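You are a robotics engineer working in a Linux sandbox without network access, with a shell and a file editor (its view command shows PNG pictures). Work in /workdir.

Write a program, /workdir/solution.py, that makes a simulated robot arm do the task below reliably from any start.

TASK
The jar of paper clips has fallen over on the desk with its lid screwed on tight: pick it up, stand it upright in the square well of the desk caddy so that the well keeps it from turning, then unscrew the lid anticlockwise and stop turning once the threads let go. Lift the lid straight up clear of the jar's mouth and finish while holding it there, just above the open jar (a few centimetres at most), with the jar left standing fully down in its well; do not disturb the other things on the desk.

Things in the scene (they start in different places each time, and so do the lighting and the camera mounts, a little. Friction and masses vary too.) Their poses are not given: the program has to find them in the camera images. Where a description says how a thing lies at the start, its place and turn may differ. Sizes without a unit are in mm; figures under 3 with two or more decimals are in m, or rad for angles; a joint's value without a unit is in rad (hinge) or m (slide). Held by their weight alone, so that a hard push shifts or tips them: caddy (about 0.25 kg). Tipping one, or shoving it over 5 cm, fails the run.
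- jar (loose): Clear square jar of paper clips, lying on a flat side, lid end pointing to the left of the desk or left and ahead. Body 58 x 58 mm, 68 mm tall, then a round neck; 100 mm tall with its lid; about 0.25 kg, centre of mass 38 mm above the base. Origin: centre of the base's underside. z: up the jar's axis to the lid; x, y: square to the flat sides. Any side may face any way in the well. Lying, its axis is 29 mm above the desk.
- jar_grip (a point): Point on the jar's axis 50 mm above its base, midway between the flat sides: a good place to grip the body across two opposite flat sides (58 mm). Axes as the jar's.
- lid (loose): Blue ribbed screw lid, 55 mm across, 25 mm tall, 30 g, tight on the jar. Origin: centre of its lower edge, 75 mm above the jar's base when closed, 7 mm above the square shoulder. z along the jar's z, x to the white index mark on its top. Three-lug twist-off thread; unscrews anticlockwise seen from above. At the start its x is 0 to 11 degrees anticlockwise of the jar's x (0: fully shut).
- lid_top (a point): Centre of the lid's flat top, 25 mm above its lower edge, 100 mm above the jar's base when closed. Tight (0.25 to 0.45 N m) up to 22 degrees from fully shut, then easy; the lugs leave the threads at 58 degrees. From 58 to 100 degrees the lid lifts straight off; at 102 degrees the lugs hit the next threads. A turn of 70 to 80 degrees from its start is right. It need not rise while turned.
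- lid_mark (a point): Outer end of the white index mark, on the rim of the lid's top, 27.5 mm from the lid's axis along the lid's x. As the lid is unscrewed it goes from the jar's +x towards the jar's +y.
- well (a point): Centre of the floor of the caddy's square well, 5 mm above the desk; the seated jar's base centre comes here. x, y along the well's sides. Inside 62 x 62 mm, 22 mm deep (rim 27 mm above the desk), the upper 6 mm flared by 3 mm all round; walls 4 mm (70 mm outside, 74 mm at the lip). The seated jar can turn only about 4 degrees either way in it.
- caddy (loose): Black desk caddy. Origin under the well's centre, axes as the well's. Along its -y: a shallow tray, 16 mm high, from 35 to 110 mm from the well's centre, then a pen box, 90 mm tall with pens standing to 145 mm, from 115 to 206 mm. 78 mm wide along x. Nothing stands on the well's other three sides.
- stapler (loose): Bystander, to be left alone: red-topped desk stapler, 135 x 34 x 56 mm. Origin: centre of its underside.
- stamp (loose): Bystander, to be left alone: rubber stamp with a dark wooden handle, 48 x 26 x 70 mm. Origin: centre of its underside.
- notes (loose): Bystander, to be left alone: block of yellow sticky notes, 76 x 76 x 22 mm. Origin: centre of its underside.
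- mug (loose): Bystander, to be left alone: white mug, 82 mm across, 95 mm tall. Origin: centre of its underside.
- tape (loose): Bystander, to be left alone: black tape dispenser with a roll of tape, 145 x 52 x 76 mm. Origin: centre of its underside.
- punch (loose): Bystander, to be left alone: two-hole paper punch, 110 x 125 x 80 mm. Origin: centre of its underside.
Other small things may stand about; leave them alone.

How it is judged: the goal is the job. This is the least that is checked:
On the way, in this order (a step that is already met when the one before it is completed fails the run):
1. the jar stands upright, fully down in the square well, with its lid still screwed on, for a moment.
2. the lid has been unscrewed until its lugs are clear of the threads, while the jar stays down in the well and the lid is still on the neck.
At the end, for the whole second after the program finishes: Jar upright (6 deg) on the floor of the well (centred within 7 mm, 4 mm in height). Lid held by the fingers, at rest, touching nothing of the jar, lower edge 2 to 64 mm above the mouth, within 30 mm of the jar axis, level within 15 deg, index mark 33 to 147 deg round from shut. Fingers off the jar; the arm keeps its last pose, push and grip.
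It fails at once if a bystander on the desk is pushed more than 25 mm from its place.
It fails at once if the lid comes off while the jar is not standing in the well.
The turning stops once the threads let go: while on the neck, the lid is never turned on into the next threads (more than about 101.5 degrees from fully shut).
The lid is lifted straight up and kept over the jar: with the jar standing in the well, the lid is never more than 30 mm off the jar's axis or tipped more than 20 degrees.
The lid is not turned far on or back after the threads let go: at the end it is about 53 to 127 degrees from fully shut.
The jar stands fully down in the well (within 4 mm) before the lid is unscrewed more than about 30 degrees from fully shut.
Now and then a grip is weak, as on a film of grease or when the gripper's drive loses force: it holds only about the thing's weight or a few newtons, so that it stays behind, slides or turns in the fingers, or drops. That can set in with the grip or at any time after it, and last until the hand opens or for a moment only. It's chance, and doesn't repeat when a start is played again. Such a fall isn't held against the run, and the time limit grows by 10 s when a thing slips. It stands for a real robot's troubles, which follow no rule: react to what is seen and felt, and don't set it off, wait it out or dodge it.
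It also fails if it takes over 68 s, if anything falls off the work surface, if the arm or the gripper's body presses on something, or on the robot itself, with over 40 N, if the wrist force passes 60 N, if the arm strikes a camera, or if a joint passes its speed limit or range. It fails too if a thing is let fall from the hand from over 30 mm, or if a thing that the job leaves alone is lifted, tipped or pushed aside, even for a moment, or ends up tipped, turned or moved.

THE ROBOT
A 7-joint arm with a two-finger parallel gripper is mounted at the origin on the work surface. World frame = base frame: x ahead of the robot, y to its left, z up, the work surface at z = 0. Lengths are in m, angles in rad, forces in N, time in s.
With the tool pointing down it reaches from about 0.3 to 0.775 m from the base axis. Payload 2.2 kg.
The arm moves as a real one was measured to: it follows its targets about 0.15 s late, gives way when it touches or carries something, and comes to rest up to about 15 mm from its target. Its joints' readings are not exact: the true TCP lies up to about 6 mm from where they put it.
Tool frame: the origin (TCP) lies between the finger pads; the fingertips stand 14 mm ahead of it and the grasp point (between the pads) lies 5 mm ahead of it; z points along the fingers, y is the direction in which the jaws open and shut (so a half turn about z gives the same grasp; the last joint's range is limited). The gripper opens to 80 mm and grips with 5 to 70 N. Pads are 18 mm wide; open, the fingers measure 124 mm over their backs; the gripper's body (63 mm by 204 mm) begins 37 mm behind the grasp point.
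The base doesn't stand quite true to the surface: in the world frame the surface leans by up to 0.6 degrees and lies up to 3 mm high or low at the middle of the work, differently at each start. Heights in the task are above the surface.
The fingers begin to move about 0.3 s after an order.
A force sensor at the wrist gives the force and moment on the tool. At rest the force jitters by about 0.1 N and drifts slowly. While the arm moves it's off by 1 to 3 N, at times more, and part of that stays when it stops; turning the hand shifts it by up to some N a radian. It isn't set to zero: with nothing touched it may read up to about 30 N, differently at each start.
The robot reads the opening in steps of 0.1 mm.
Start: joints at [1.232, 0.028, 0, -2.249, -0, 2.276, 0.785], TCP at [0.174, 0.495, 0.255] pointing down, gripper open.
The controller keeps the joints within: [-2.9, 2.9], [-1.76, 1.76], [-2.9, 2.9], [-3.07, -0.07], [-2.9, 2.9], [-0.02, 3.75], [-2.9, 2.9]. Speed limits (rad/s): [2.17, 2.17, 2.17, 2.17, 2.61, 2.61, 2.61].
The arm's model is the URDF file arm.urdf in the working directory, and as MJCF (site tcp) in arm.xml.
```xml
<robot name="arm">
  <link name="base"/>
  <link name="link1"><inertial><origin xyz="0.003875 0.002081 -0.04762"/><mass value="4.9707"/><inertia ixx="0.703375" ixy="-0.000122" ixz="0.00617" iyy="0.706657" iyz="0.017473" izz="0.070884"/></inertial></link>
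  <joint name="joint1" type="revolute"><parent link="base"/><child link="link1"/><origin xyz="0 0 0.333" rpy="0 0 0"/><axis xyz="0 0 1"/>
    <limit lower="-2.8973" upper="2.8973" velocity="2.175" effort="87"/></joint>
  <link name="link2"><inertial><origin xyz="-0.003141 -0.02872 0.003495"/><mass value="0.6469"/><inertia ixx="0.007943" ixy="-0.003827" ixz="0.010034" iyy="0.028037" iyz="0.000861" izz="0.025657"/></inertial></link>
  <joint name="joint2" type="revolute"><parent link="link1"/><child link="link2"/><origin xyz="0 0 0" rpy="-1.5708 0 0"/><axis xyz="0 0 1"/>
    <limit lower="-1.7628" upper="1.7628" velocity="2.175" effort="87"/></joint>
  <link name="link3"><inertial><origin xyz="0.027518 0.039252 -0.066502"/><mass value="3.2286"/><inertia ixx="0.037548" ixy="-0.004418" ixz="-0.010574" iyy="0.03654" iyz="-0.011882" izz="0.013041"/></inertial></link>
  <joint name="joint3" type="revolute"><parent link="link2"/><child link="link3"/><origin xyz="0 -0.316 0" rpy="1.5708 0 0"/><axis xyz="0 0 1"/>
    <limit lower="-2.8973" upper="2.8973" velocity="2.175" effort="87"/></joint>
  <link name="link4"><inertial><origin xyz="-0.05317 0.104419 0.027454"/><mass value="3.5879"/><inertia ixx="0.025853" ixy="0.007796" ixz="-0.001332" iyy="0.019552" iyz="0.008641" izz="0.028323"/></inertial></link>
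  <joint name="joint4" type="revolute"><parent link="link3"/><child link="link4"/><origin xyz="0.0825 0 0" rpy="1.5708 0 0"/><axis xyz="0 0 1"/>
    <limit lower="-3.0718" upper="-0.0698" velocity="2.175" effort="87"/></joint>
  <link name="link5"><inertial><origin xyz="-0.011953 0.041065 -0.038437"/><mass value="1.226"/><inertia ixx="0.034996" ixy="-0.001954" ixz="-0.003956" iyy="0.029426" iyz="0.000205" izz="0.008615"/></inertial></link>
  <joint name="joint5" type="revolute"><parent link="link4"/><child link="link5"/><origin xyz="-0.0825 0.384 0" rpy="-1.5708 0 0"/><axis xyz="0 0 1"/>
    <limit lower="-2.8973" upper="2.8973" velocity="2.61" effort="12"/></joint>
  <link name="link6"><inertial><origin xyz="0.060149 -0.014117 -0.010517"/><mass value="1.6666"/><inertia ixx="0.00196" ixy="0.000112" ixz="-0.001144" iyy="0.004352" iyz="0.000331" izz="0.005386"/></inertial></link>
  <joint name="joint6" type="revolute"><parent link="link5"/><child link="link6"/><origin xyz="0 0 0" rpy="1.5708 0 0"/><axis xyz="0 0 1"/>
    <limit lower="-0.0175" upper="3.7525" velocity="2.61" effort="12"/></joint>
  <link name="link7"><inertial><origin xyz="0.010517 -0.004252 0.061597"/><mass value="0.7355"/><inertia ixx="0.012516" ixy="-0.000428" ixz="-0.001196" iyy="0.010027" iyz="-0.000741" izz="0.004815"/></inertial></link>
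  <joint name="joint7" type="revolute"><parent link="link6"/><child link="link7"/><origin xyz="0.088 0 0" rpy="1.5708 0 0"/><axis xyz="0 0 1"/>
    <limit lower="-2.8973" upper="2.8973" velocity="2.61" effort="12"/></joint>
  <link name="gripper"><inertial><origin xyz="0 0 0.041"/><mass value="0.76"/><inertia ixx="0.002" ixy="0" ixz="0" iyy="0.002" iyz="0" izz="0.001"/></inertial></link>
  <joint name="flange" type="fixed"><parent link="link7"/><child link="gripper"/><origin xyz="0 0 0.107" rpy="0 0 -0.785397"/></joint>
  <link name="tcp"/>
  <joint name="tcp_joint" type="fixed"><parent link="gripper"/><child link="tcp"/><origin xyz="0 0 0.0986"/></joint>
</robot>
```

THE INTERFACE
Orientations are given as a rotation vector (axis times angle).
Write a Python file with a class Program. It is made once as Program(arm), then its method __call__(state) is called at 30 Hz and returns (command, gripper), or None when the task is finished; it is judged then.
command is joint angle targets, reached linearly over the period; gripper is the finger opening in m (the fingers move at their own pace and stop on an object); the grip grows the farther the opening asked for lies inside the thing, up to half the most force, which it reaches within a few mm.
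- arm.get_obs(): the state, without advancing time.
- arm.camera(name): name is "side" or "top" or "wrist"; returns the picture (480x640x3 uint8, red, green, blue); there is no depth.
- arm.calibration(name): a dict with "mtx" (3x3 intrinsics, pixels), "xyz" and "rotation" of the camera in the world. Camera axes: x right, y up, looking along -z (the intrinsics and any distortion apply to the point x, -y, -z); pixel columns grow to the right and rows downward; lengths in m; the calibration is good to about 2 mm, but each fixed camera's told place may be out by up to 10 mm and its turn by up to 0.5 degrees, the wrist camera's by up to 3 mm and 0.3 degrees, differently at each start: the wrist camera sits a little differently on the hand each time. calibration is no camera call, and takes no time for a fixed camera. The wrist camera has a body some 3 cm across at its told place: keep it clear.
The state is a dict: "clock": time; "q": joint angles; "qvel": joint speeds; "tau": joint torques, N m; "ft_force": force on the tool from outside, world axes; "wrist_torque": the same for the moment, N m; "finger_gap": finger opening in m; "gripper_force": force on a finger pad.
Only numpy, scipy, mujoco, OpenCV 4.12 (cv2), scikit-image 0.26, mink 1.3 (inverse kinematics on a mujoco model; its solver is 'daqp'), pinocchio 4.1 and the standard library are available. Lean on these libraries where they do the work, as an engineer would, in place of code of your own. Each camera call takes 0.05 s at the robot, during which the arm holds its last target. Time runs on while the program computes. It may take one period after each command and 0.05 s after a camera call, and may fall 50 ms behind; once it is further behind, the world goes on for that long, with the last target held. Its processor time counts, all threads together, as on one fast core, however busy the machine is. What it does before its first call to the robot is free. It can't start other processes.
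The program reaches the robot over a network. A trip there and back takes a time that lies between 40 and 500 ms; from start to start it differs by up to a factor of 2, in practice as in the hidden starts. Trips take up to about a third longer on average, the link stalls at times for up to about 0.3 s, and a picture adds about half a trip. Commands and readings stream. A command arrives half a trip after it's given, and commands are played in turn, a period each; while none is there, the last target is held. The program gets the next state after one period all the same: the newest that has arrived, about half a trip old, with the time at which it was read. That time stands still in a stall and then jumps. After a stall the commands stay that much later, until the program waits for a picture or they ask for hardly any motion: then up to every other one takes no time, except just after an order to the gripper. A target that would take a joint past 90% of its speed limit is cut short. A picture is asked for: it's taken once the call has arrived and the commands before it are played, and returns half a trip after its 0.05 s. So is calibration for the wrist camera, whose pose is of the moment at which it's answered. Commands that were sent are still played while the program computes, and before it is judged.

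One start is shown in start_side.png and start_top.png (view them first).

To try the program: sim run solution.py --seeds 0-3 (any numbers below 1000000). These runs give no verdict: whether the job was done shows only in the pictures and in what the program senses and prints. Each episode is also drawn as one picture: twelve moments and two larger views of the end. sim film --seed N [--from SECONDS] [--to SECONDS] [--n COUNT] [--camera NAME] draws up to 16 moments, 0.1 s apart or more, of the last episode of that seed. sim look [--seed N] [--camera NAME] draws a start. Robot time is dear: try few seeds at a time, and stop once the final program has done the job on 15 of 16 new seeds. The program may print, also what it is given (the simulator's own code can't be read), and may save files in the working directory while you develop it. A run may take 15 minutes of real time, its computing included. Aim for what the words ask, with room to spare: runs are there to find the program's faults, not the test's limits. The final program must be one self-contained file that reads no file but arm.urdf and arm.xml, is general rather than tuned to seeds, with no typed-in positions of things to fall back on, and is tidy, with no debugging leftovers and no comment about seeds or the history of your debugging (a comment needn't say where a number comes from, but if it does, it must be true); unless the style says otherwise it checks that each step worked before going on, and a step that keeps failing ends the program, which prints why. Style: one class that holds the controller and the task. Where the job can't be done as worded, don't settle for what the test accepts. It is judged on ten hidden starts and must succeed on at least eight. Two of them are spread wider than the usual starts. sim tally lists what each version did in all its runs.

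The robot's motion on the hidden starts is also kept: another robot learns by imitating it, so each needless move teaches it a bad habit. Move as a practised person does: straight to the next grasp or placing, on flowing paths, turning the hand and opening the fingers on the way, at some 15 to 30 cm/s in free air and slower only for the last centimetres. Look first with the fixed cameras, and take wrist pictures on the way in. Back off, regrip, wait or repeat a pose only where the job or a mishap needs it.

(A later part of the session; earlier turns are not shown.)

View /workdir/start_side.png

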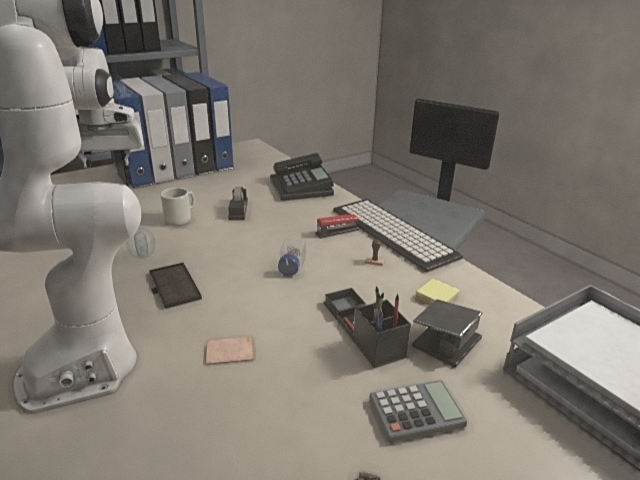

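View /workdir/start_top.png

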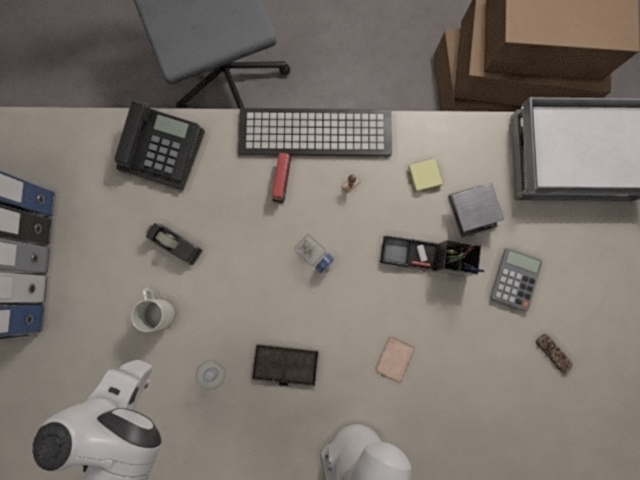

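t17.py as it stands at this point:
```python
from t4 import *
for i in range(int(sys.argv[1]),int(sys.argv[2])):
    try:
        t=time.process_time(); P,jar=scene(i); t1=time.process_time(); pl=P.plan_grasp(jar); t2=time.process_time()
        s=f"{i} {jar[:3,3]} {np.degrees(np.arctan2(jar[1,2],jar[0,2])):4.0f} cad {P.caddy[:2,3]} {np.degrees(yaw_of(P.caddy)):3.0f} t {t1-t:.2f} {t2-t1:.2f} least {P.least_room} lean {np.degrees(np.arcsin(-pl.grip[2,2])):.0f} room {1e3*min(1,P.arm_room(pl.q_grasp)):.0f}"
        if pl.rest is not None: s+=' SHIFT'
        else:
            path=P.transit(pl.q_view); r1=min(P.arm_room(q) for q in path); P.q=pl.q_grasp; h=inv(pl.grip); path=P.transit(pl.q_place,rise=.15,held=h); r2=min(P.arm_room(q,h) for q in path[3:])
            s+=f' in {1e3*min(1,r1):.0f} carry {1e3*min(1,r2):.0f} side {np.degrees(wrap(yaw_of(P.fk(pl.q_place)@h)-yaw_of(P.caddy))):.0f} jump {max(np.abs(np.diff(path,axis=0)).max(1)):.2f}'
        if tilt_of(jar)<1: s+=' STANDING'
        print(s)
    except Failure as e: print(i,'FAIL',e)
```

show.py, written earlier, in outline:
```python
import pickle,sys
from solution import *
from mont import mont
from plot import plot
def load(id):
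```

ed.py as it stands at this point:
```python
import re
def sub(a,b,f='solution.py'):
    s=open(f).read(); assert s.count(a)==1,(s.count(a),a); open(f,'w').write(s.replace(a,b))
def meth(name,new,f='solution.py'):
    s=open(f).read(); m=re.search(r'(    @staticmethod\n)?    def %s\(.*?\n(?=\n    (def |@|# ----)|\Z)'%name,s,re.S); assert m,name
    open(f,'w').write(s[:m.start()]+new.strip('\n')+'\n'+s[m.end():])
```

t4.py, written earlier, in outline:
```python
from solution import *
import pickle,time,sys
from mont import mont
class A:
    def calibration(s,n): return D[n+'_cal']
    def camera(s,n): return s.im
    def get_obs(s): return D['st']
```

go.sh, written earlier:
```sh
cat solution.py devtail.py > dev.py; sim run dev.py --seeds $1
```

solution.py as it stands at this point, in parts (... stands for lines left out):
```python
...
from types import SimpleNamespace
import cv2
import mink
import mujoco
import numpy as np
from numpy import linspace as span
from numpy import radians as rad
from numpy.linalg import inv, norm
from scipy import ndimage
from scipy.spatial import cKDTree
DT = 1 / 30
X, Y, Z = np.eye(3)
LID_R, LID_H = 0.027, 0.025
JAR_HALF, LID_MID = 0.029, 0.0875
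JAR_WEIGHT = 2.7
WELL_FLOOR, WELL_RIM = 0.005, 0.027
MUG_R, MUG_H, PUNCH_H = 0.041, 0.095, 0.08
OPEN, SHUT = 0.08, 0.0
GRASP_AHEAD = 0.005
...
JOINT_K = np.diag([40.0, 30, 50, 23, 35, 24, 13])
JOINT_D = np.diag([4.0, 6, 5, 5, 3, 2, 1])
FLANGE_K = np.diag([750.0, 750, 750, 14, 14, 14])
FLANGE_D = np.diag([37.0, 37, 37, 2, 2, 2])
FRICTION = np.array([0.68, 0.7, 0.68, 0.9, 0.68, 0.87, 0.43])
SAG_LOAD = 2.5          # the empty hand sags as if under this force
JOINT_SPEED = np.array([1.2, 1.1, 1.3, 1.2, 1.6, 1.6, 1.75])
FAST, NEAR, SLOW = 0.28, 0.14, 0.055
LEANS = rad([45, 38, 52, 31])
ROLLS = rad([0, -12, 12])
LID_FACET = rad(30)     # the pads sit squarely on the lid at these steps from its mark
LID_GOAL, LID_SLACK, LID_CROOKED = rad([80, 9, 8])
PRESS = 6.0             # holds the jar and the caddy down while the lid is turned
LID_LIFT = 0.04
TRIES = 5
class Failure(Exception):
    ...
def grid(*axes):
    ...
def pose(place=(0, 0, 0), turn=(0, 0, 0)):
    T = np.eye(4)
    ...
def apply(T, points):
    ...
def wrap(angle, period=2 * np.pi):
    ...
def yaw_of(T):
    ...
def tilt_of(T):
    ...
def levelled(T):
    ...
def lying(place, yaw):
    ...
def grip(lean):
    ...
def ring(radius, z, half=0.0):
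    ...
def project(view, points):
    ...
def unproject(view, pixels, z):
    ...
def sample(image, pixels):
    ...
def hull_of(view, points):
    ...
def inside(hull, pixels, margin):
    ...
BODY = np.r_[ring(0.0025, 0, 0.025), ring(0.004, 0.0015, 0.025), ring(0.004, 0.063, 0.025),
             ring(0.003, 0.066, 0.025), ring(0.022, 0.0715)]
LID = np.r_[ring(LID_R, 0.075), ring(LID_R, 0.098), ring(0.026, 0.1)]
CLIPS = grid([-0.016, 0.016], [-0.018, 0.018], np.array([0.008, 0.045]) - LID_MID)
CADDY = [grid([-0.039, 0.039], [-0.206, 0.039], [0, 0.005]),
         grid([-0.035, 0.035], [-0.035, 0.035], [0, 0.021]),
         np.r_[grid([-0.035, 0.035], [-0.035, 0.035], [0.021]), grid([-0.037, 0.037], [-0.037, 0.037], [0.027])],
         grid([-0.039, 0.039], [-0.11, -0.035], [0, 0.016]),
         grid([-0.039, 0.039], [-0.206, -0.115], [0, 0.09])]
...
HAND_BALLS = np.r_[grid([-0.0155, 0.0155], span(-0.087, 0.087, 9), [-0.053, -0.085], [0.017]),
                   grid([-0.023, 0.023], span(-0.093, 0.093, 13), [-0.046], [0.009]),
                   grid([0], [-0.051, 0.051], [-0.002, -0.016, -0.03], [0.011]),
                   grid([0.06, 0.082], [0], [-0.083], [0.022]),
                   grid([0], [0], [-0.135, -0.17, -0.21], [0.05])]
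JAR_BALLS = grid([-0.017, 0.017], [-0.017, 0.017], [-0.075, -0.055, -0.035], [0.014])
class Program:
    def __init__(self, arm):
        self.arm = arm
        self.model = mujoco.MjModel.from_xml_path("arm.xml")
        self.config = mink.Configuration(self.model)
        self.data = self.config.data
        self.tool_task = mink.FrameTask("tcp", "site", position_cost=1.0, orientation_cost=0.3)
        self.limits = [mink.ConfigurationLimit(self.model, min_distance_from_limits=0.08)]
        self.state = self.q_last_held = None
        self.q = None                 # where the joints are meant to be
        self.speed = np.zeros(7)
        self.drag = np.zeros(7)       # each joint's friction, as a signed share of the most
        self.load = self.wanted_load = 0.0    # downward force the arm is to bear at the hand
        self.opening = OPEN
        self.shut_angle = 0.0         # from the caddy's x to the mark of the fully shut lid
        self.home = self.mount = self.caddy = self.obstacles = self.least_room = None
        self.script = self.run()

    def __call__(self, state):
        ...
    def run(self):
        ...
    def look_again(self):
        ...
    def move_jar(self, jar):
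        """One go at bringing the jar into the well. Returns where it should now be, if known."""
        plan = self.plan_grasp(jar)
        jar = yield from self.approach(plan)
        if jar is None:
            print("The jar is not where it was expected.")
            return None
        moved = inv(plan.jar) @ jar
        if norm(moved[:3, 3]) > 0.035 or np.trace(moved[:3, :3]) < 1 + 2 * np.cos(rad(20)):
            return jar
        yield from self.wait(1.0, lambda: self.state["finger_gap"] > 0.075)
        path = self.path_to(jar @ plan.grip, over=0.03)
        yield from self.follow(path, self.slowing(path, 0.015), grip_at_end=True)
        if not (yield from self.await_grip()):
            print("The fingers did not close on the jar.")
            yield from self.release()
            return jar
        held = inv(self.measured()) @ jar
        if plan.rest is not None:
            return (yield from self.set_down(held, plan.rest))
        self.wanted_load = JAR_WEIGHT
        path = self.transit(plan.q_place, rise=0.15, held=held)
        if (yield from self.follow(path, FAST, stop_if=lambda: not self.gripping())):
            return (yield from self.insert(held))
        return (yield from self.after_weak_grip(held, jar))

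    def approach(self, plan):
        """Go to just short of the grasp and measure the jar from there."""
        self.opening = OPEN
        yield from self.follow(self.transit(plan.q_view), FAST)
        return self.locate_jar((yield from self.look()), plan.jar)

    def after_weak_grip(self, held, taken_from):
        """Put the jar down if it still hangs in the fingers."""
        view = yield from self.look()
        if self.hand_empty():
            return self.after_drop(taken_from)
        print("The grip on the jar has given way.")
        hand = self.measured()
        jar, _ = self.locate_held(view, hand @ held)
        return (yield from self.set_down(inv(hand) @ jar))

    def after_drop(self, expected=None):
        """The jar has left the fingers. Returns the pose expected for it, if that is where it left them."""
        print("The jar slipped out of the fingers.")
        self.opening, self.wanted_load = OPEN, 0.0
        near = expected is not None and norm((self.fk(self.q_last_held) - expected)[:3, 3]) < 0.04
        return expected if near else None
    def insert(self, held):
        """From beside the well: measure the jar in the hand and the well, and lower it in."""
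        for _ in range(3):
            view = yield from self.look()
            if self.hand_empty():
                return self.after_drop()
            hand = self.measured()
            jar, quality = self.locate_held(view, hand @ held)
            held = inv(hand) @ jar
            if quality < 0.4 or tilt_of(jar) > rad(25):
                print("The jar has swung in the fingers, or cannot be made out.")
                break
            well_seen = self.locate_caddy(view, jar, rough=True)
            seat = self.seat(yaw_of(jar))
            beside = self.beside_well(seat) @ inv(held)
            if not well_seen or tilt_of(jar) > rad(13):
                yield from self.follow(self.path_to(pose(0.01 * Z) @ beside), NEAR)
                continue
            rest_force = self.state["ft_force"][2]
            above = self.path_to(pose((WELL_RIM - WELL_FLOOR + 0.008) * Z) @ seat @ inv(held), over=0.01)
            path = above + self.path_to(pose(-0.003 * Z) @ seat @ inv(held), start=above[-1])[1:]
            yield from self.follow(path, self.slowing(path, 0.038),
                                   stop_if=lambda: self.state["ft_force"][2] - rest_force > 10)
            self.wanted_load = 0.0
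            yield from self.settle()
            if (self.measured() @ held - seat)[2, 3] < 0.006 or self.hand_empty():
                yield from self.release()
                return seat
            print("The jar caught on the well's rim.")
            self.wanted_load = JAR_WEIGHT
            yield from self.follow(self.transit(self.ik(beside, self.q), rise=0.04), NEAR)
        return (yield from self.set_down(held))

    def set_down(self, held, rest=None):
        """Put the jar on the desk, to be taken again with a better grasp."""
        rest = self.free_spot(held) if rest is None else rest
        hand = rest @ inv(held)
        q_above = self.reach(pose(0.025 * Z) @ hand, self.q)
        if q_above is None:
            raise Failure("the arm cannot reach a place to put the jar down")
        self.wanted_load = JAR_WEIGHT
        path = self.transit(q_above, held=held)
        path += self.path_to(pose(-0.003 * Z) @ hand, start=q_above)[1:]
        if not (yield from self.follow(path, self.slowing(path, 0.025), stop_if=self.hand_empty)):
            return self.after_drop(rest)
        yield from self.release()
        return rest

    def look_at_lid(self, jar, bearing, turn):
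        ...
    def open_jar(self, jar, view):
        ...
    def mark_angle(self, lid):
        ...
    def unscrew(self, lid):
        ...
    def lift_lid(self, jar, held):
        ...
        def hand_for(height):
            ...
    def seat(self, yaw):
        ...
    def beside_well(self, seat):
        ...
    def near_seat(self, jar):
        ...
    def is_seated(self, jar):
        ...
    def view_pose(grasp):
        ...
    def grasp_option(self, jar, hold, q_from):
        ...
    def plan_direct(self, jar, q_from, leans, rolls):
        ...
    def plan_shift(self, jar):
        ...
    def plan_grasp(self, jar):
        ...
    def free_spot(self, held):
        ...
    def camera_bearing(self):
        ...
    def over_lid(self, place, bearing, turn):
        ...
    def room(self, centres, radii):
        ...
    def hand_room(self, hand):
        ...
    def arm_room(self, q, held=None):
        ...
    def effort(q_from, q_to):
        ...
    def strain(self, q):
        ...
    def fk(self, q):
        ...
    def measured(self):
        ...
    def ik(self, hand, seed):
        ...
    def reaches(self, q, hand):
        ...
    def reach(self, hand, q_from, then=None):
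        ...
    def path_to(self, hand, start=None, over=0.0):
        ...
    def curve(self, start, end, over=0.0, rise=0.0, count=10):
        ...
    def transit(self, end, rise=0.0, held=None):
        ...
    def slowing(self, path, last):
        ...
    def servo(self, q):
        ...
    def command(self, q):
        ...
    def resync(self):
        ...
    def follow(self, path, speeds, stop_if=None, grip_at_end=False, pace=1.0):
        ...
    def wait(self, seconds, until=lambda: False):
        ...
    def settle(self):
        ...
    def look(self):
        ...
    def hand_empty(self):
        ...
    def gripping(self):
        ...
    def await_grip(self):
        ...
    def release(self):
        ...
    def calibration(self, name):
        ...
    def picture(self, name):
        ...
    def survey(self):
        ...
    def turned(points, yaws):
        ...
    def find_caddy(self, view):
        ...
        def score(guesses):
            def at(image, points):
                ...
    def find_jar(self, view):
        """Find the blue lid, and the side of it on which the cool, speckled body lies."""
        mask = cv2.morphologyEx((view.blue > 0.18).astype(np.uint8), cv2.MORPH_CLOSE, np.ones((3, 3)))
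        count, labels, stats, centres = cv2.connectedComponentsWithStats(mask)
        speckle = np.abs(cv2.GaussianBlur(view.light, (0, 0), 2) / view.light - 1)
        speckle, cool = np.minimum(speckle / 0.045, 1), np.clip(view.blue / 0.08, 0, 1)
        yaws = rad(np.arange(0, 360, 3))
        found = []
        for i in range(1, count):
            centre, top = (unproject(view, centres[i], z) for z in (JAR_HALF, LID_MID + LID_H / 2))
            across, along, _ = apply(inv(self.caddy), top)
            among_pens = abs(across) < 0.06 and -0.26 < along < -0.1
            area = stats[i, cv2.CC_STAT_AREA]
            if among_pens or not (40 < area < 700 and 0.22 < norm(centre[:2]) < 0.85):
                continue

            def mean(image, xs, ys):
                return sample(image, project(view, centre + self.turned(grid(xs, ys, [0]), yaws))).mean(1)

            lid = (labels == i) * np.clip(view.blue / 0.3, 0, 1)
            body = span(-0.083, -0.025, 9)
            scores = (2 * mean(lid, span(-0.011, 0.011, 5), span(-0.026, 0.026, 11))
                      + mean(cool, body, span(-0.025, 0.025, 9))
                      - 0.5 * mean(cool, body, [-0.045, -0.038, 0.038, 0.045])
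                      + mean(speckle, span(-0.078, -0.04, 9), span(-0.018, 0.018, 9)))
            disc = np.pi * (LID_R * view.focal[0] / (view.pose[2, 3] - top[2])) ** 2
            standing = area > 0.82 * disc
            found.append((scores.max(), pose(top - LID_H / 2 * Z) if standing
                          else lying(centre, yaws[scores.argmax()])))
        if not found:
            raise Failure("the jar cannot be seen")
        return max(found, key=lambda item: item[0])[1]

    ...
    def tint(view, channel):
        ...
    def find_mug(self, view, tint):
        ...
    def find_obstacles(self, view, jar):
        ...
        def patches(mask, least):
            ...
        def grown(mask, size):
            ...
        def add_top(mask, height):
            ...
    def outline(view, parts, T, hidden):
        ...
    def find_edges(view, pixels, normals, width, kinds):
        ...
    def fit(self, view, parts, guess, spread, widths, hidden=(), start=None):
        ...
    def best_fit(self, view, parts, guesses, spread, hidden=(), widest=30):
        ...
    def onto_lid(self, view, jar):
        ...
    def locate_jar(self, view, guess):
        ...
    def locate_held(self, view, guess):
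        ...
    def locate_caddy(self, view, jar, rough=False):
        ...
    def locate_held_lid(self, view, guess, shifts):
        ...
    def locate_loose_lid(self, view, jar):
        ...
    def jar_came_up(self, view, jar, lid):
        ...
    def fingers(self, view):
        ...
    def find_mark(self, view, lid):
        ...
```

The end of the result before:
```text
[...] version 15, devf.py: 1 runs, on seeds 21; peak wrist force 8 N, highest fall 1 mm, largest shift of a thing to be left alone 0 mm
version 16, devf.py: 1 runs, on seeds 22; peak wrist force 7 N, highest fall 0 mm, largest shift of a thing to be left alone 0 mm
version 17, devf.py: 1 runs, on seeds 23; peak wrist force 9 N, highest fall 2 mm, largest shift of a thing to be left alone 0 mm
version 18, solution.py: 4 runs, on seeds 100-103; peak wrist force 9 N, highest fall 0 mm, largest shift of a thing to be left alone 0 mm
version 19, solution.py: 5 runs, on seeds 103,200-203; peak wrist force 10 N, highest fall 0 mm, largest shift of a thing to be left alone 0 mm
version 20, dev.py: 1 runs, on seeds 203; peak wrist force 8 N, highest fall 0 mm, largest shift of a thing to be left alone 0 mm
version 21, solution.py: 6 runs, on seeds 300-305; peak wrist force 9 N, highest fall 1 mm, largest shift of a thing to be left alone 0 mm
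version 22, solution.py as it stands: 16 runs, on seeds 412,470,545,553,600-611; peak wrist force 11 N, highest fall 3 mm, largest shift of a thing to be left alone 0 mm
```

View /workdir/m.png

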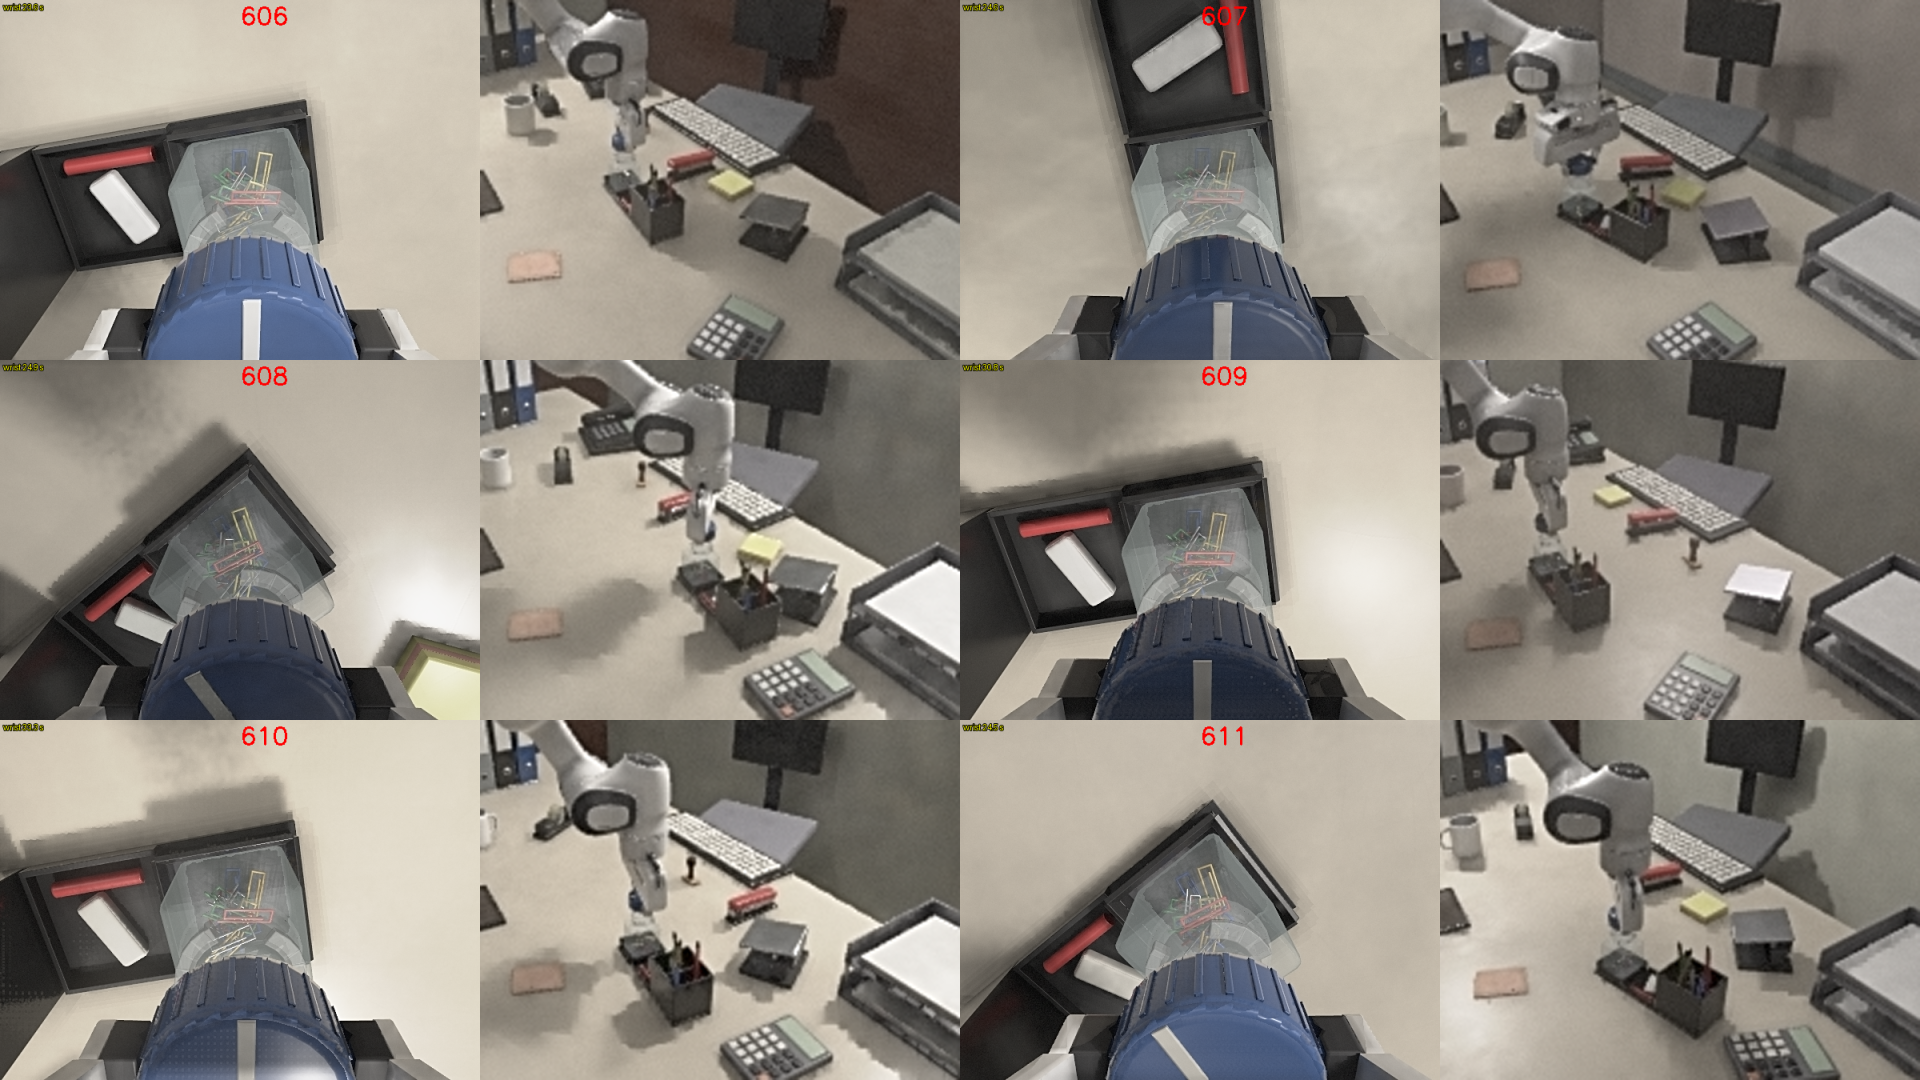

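```bash
cd /workdir && python - <<'E'
import subprocess,cv2,numpy as np
rows=[]
for s,a,b in ((604,4.5,12),(606,4.5,12),(609,4.5,19),(412,9,19),(607,2,17),(608,2,17),(611,2,17),(610,4,22)):
    o=subprocess.run(f'sim film --seed {s} --from {a} --to {b} --n 12 --camera wrist',shell=True,capture_output=True,text=True).stdout
    im=cv2.imread(o.split()[-1]); h,w=im.shape[:2]
    t=[cv2.resize(im[r*225:(r+1)*225,c*300:(c+1)*300],(200,150),interpolation=cv2.INTER_AREA) for r in range(h//225) for c in range(w//300)][:12]
    row=np.hstack(t); cv2.putText(row,f'{s} {a}-{b}',(5,140),0,.7,(0,0,255),2); rows.append(row)
cv2.imwrite('m.png',np.vstack(rows))
E
```

View /workdir/m.png

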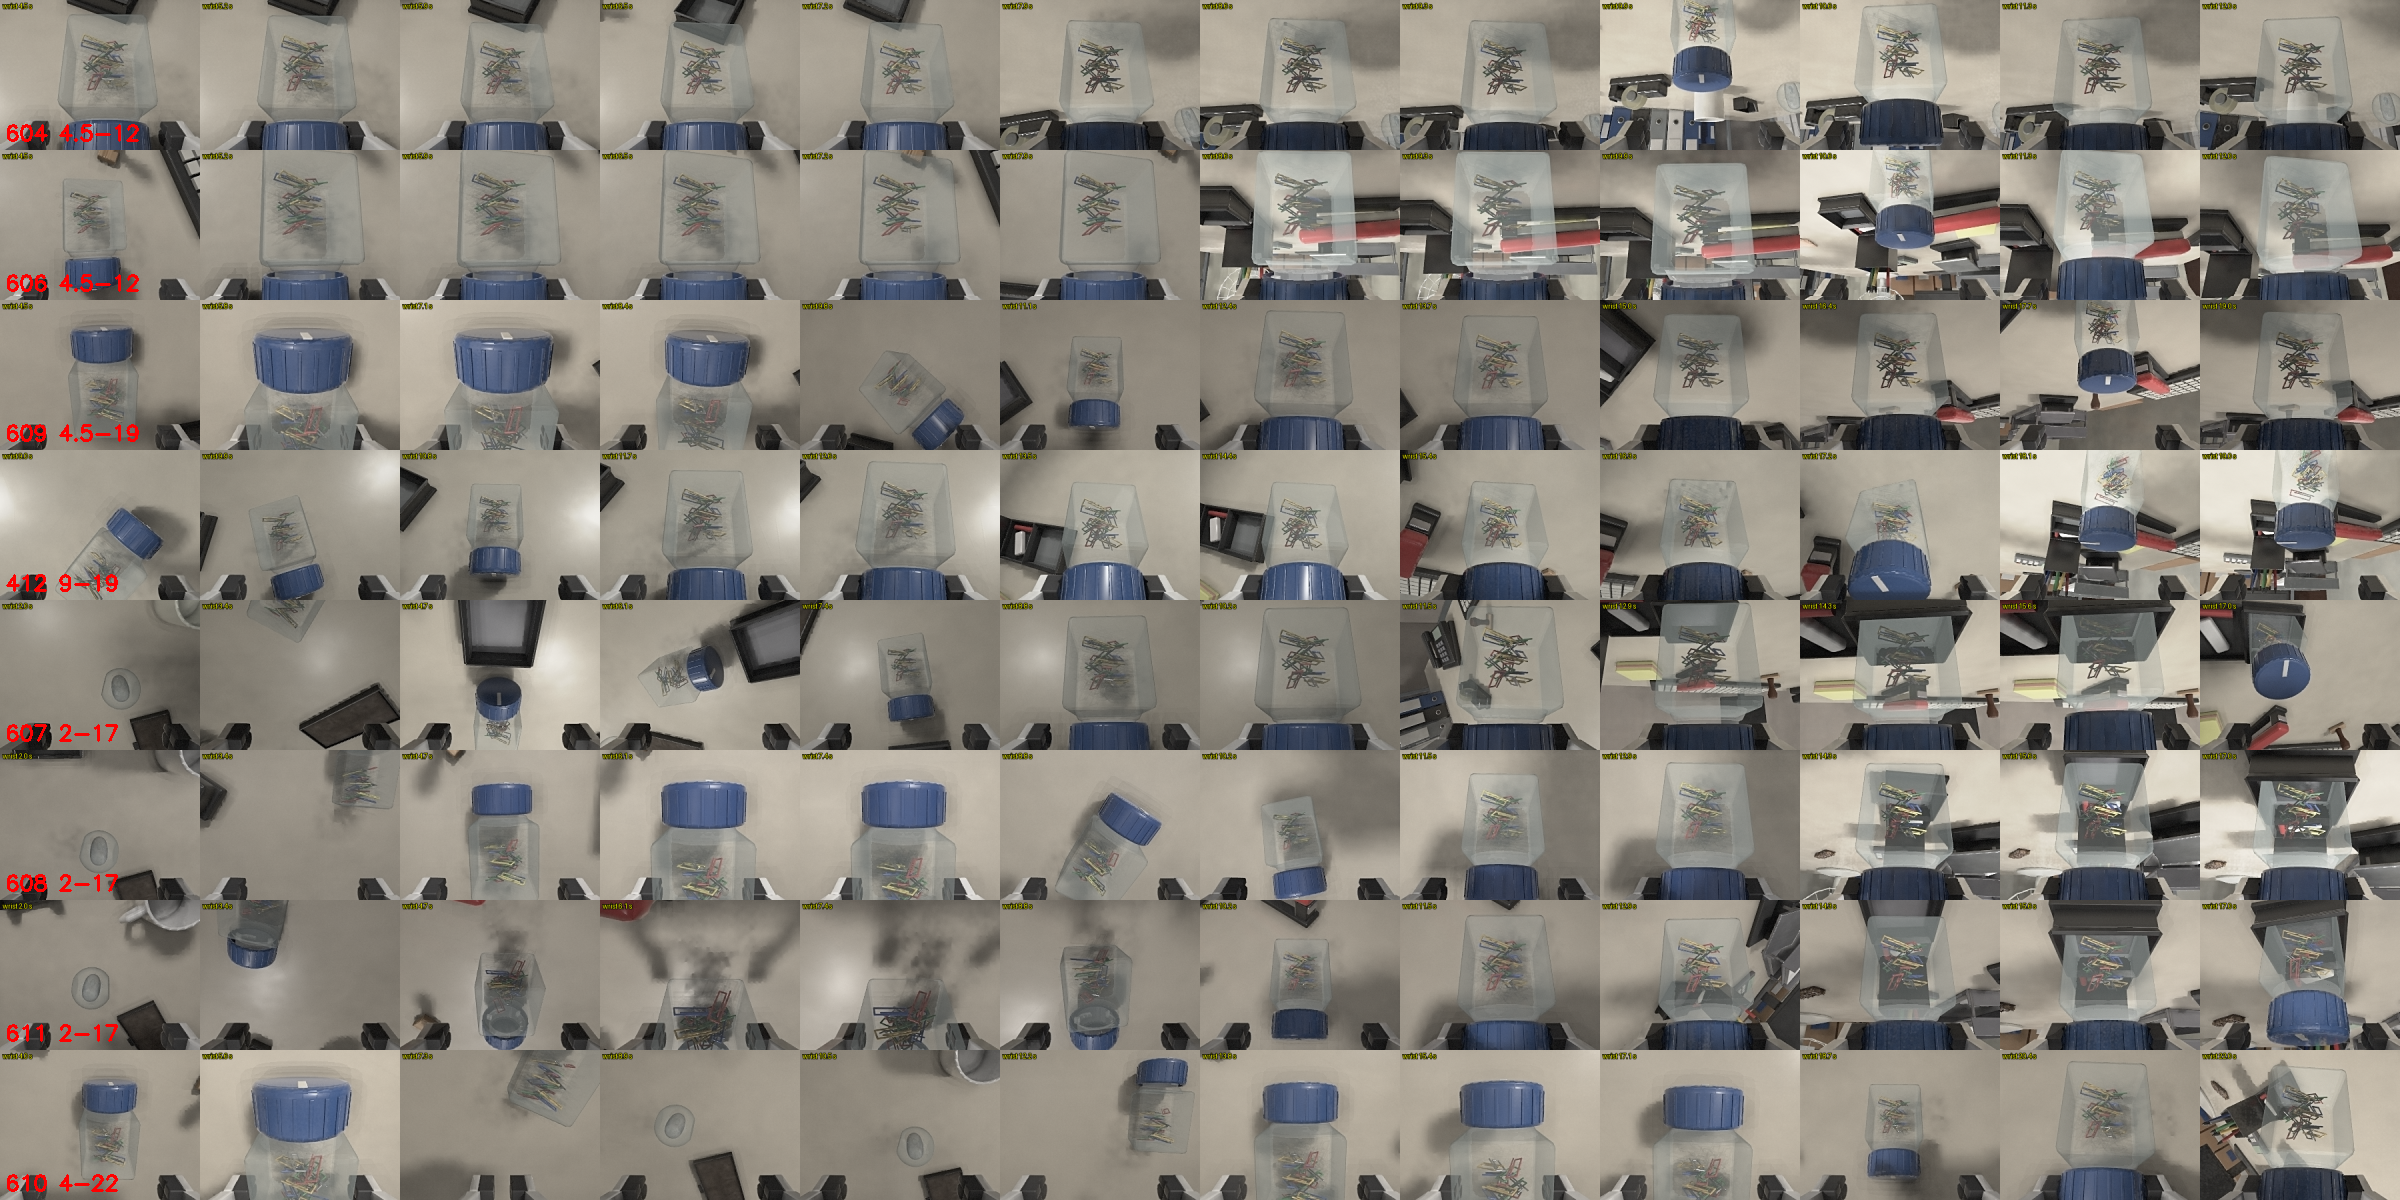

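```bash
cd /workdir && f=$(sim look --seed 607 --camera top | sed 's/picture: //'); cp $f looks/top_607.png; python t17.py 607 608; python -c "
import cv2; im=cv2.imread('looks/top_607.png')[170:330,220:440]; cv2.imwrite('m1.png',cv2.resize(im,None,fx=5,fy=5,interpolation=cv2.INTER_CUBIC))"; sh go.sh 606 | cut -c1-130 | head -14;  sh go.sh 604 | cut -c1-130 | head -14
```

View /workdir/m1.png

```text
607 [0.44 0.05 0.03]  105 cad [ 0.46 -0.03]  13 t 0.52 0.29 least 0.008 lean -14 room 10 SHIFT
seed 606: ran (23.52 s, 1.49 s of it while the program computed)
  peaks (forces smoothed over 0.04 s; joint_speed as a share of its limit): {'wrist_N': 10.14, 'joint_speed': 0.6}
  printed:
    plan [662.1 105.2  29. ] lean 31 roll 12 room 18 
    4.1 pic1 err [ 0.8 -0.2  0.4] v 0.002
         jar   q 0.65 [653.9  98.9  29.6] tilt 90.6 yaw -143.1 inhand [-25.7 -13.3  65.2] lean 30.0 skew 2.6
    5.5 grip True 55.1 mm 35 N err [0.6 0.3 0.5]
    6.2 pic2 err [ 1.8  0.3 -0.2] v 0.012
    The grip on the jar has given way.
         jar   q 0.74 [654.2  98.4  36.8] tilt 87.6 yaw 104.9 inhand [-1.7 -1.1  0.6] lean 34.0 skew 0.4
    plan [654.2  98.4  87.5] lean 45 roll 0 room 22 
    10.4 pic3 err [1.5 0.6 0.2] v 0.012
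         jar   q 0.58 [655.3  97.2  91.4] tilt 0.9 yaw 88.8 inhand [21.2 -0.  63.4] lean 44.7 skew -0.8
    12.0 grip True 55.1 mm 35 N err [0.5 0.2 0.1]
seed 604: ran (17.53 s, 1.31 s of it while the program computed)
  peaks (forces smoothed over 0.04 s; joint_speed as a share of its limit): {'wrist_N': 7.74, 'joint_speed': 0.68}
  printed:
    plan [526.5 206.1  29. ] lean 45 roll 0 room 68 
    3.5 pic1 err [0.8 0.4 0.3] v 0.001
         jar   q 0.63 [525.1 202.   33.8] tilt 90.4 yaw 81.1 inhand [-19.7   3.5  63.8] lean 45.1 skew -1.5
    4.9 grip True 55.5 mm 35 N err [0.4 0.2 0.6]
    7.7 pic2 err [ 1.9  0.2 -0.8] v 0.007
         jar   q 0.79 [577.   64.1 136.6] tilt 2.1 yaw 83.8 inhand [-1.3  0.2  0.1] lean 46.4 skew -0.5
         caddy q 0.68 [575.4  31.8   1.5] tilt 0.6 yaw -5.0 
    11.1 pic3 err [ 1.6  0.6 -0.2] v 0.022
         jar   q 0.54 [575.8  35.1  93.5] tilt 1.9 yaw 85.1 inhand [ 2.3 -2.  33.3] lean 88.2 skew 1.1
         caddy q 0.83 [573.9  34.3   2.4] tilt 0.6 yaw -5.0 
         mark 97.4
```

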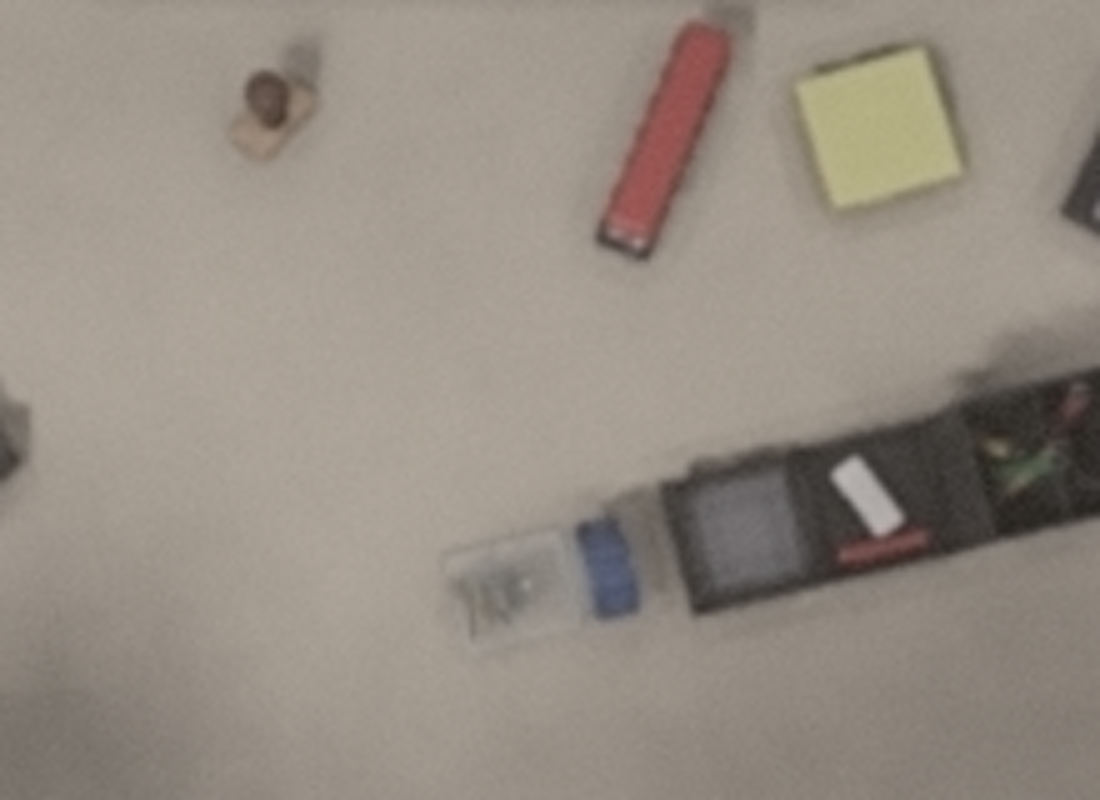

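```bash
cd /workdir && ls -t d | head -3; python - <<'E'
from show import *
import glob,os
for f in sorted(glob.glob('d/run_*.pkl'),key=os.path.getmtime)[-2:][:1]:
    L,_,_=pickle.load(open(f,'rb'))
    for l in L:
        if 5.3<l['clock']<6.6: print('%.2f %.1f %.1f %s'%(l['clock'],1e3*l['finger_gap'],l['gripper_force'],l['tag']))
print()
for f in sorted(glob.glob('d/run_*.pkl'),key=os.path.getmtime):
    L,_,_=pickle.load(open(f,'rb')); F=np.array([l['gripper_force'] for l in L]); op=np.array([l['op'] for l in L])
    st=[i for i in range(1,len(F)) if F[i]>15 and F[i-1]<=15 and op[i]==0]
    print(f,[F[i:i+12].min().round() for i in st])
E
```

```text
run_19741.pkl
run_7999.pkl
run_9083.pkl
5.32 74.6 0.0 await_grip.wait
5.35 71.6 0.0 await_grip.wait
5.38 69.1 0.0 await_grip.wait
5.42 65.1 0.0 await_grip.wait
5.45 61.8 0.0 await_grip.wait
5.47 60.1 0.0 await_grip.wait
5.50 56.8 0.2 await_grip.wait
5.54 55.1 34.9 move_jar.follow
5.58 55.1 34.9 move_jar.follow
5.61 55.1 34.9 move_jar.follow
5.64 55.1 34.9 move_jar.follow
5.67 55.1 34.9 move_jar.follow
5.70 55.1 34.9 move_jar.follow
5.75 55.0 8.3 move_jar.follow
5.78 55.0 3.7 look.wait
5.81 55.0 2.4 look.wait
5.84 55.0 2.1 look.wait
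5.88 54.8 35.0 look.wait
5.92 54.8 35.0 set_down.follow
6.44 54.8 35.0 set_down.follow
6.47 54.8 35.0 set_down.follow
6.53 54.8 35.0 set_down.follow
6.56 54.8 35.0 set_down.follow
6.59 54.8 35.0 set_down.follow

d/run_4485.pkl [np.float64(35.0), np.float64(19.0), np.float64(35.0)]
d/run_10491.pkl [np.float64(19.0), np.float64(35.0)]
d/run_3105.pkl [np.float64(35.0), np.float64(35.0), np.float64(35.0), np.float64(35.0)]
d/run_3102.pkl [np.float64(35.0), np.float64(35.0)]
d/run_6961.pkl [np.float64(35.0), np.float64(35.0)]
d/run_2021.pkl [np.float64(35.0), np.float64(35.0)]
d/run_12425.pkl [np.float64(2.0), np.float64(35.0), np.float64(35.0), np.float64(35.0)]
d/run_70b.pkl [np.float64(2.0), np.float64(35.0), np.float64(35.0), np.float64(35.0)]
d/run_6333.pkl [np.float64(35.0), np.float64(35.0), np.float64(35.0), np.float64(0.0), np.float64(11.0), np.float64(22.0)]
d/run_17608.pkl [np.float64(35.0), np.float64(35.0), np.float64(35.0)]
d/run_3f.pkl [np.float64(35.0), np.float64(35.0), np.float64(35.0), np.float64(0.0), np.float64(11.0), np.float64(22.0)]
d/run_17f.pkl [np.float64(35.0), np.float64(35.0), np.float64(35.0)]
d/run_14949.pkl [np.float64(35.0), np.float64(35.0), np.float64(35.0), np.float64(34.0), np.float64(35.0), np.float64(35.0)]
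d/run_8591.pkl [np.float64(35.0), np.float64(2.0), np.float64(35.0), np.float64(35.0), np.float64(35.0)]
d/run_20f.pkl [np.float64(35.0), np.float64(35.0), np.float64(35.0), np.float64(34.0), np.float64(35.0), np.float64(35.0)]
d/run_21f.pkl [np.float64(35.0), np.float64(2.0), np.float64(35.0), np.float64(35.0), np.float64(35.0)]
d/run_5805.pkl [np.float64(35.0), np.float64(35.0), np.float64(35.0)]
d/run_18269.pkl [np.float64(35.0), np.float64(16.0), np.float64(35.0), np.float64(35.0)]
d/run_9083.pkl [np.float64(35.0), np.float64(35.0)]
d/run_7999.pkl [np.float64(2.0), np.float64(35.0), np.float64(35.0), np.float64(35.0)]
d/run_19741.pkl [np.float64(35.0), np.float64(35.0)]
```

```bash
cd /workdir && cp solution.py v22.py && python - <<'E'
from ed import *
sub("""            return (yield from self.set_down(held, plan.rest))
        self.wanted_load = JAR_WEIGHT
        path = self.transit(plan.q_place, rise=0.15, held=held)
        if (yield from self.follow(path, FAST, stop_if=lambda: not self.gripping())):
            return (yield from self.insert(held))
        return (yield from self.after_weak_grip(held, jar))
""","""            return (yield from self.set_down(held, plan.rest))
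        return (yield from self.carry(held, plan.q_place))
""")
sub("""        held = inv(self.measured()) @ jar
        if plan.rest""","""        held, self.taken_from = inv(self.measured()) @ jar, jar
        if plan.rest""")
meth('after_weak_grip','''
    def carry(self, held, q_place):
        """Take the jar to the well. If the grip gives on the way, see how the jar lies in the fingers."""
        q_grasp = self.q
        for _ in range(3):
            self.wanted_load = JAR_WEIGHT
            path = self.transit(q_place, rise=max(0.18 - self.fk(self.q)[2, 3], 0.03), held=held)
            if (yield from self.follow(path, FAST, stop_if=lambda: not self.gripping())):
                return (yield from self.insert(held))
            view = yield from self.look()
            if self.hand_empty():
                return self.after_drop(held)
            hand = self.measured()
            jar, quality = self.locate_held(view, hand @ held)
            held = inv(hand) @ jar
            if not self.gripping() or quality < 0.4 or tilt_of(self.fk(q_place) @ held) > rad(20):
                break
            print("The grip on the jar gave for a moment.")
        print("The grip on the jar has given way.")
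        if norm((self.fk(self.q) - self.fk(q_grasp))[:3, 3]) > 0.04:
            return (yield from self.set_down(held))
        yield from self.follow(self.curve(self.q, q_grasp), SLOW)
        yield from self.release()
        return self.taken_from
''')
meth('after_drop','''
    def after_drop(self, held):
        """The jar has left the fingers. Returns its old pose if it never came away from there."""
        print("The jar slipped out of the fingers.")
        self.opening, self.wanted_load = OPEN, 0.0
        lost_at = self.fk(self.q_last_held) @ held
        return self.taken_from if norm((lost_at - self.taken_from)[:3, 3]) < 0.04 else None
''')
sub("return self.after_drop()","return self.after_drop(held)")
sub("return self.after_drop(rest)","return self.after_drop(held)")
sub("self.state = self.q_last_held = None","self.state = self.q_last_held = self.taken_from = None")
sub("""        yaws = rad(np.arange(0, 360, 3))
        found = []
""","""        caddy = hull_of(view, apply(self.caddy, np.r_[CADDY[0], CADDY[2]] * [1.15, 1.15, 1])).round().astype(int)
        speckle, cool = (cv2.fillConvexPoly(image, caddy, 0) for image in (speckle, cool))
        yaws = rad(np.arange(0, 360, 3))
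        found = []
""")
E
python t17.py 607 608; cat o?.txt > old.txt; for k in 0 1 2 3; do OMP_NUM_THREADS=1 python t17.py $((400+40*k)) $((440+40*k)) > o$k.txt & done; wait; cat o?.txt > new.txt; diff <(sed 's/ cad.*//' old.txt) <(sed 's/ cad.*//' new.txt); grep -c SHIFT new.txt; grep -c "FAIL\|STANDING" new.txt
python - <<'E'
from t4 import *
ims=[]
for i in range(400,560):
    P,jar=scene(i); v=P.calibration('top'); im=P.arm.im[...,::-1].copy(); c=project(v,apply(jar,-.035*Z)).astype(int)
    im=cv2.resize(im[c[1]-30:c[1]+30,c[0]-30:c[0]+30],None,fx=2,fy=2,interpolation=cv2.INTER_CUBIC); cv2.circle(im,tuple(((project(v,apply(jar,-.0875*Z))-c+30)*2).astype(int)),3,(0,0,255),-1); ims.append(im)
mont(ims,16,'m.png',1)
E
```

View /workdir/m.png

```text
607 [0.44 0.05 0.03]  -81 cad [ 0.46 -0.03]  13 t 0.55 0.04 least 0.008 lean 38 room 15 in 60 carry 21 side 90 jump 0.14
71c71
< 470 [0.5  0.01 0.03]  150
---
> 470 [0.5  0.01 0.03]  -57
13
0
```

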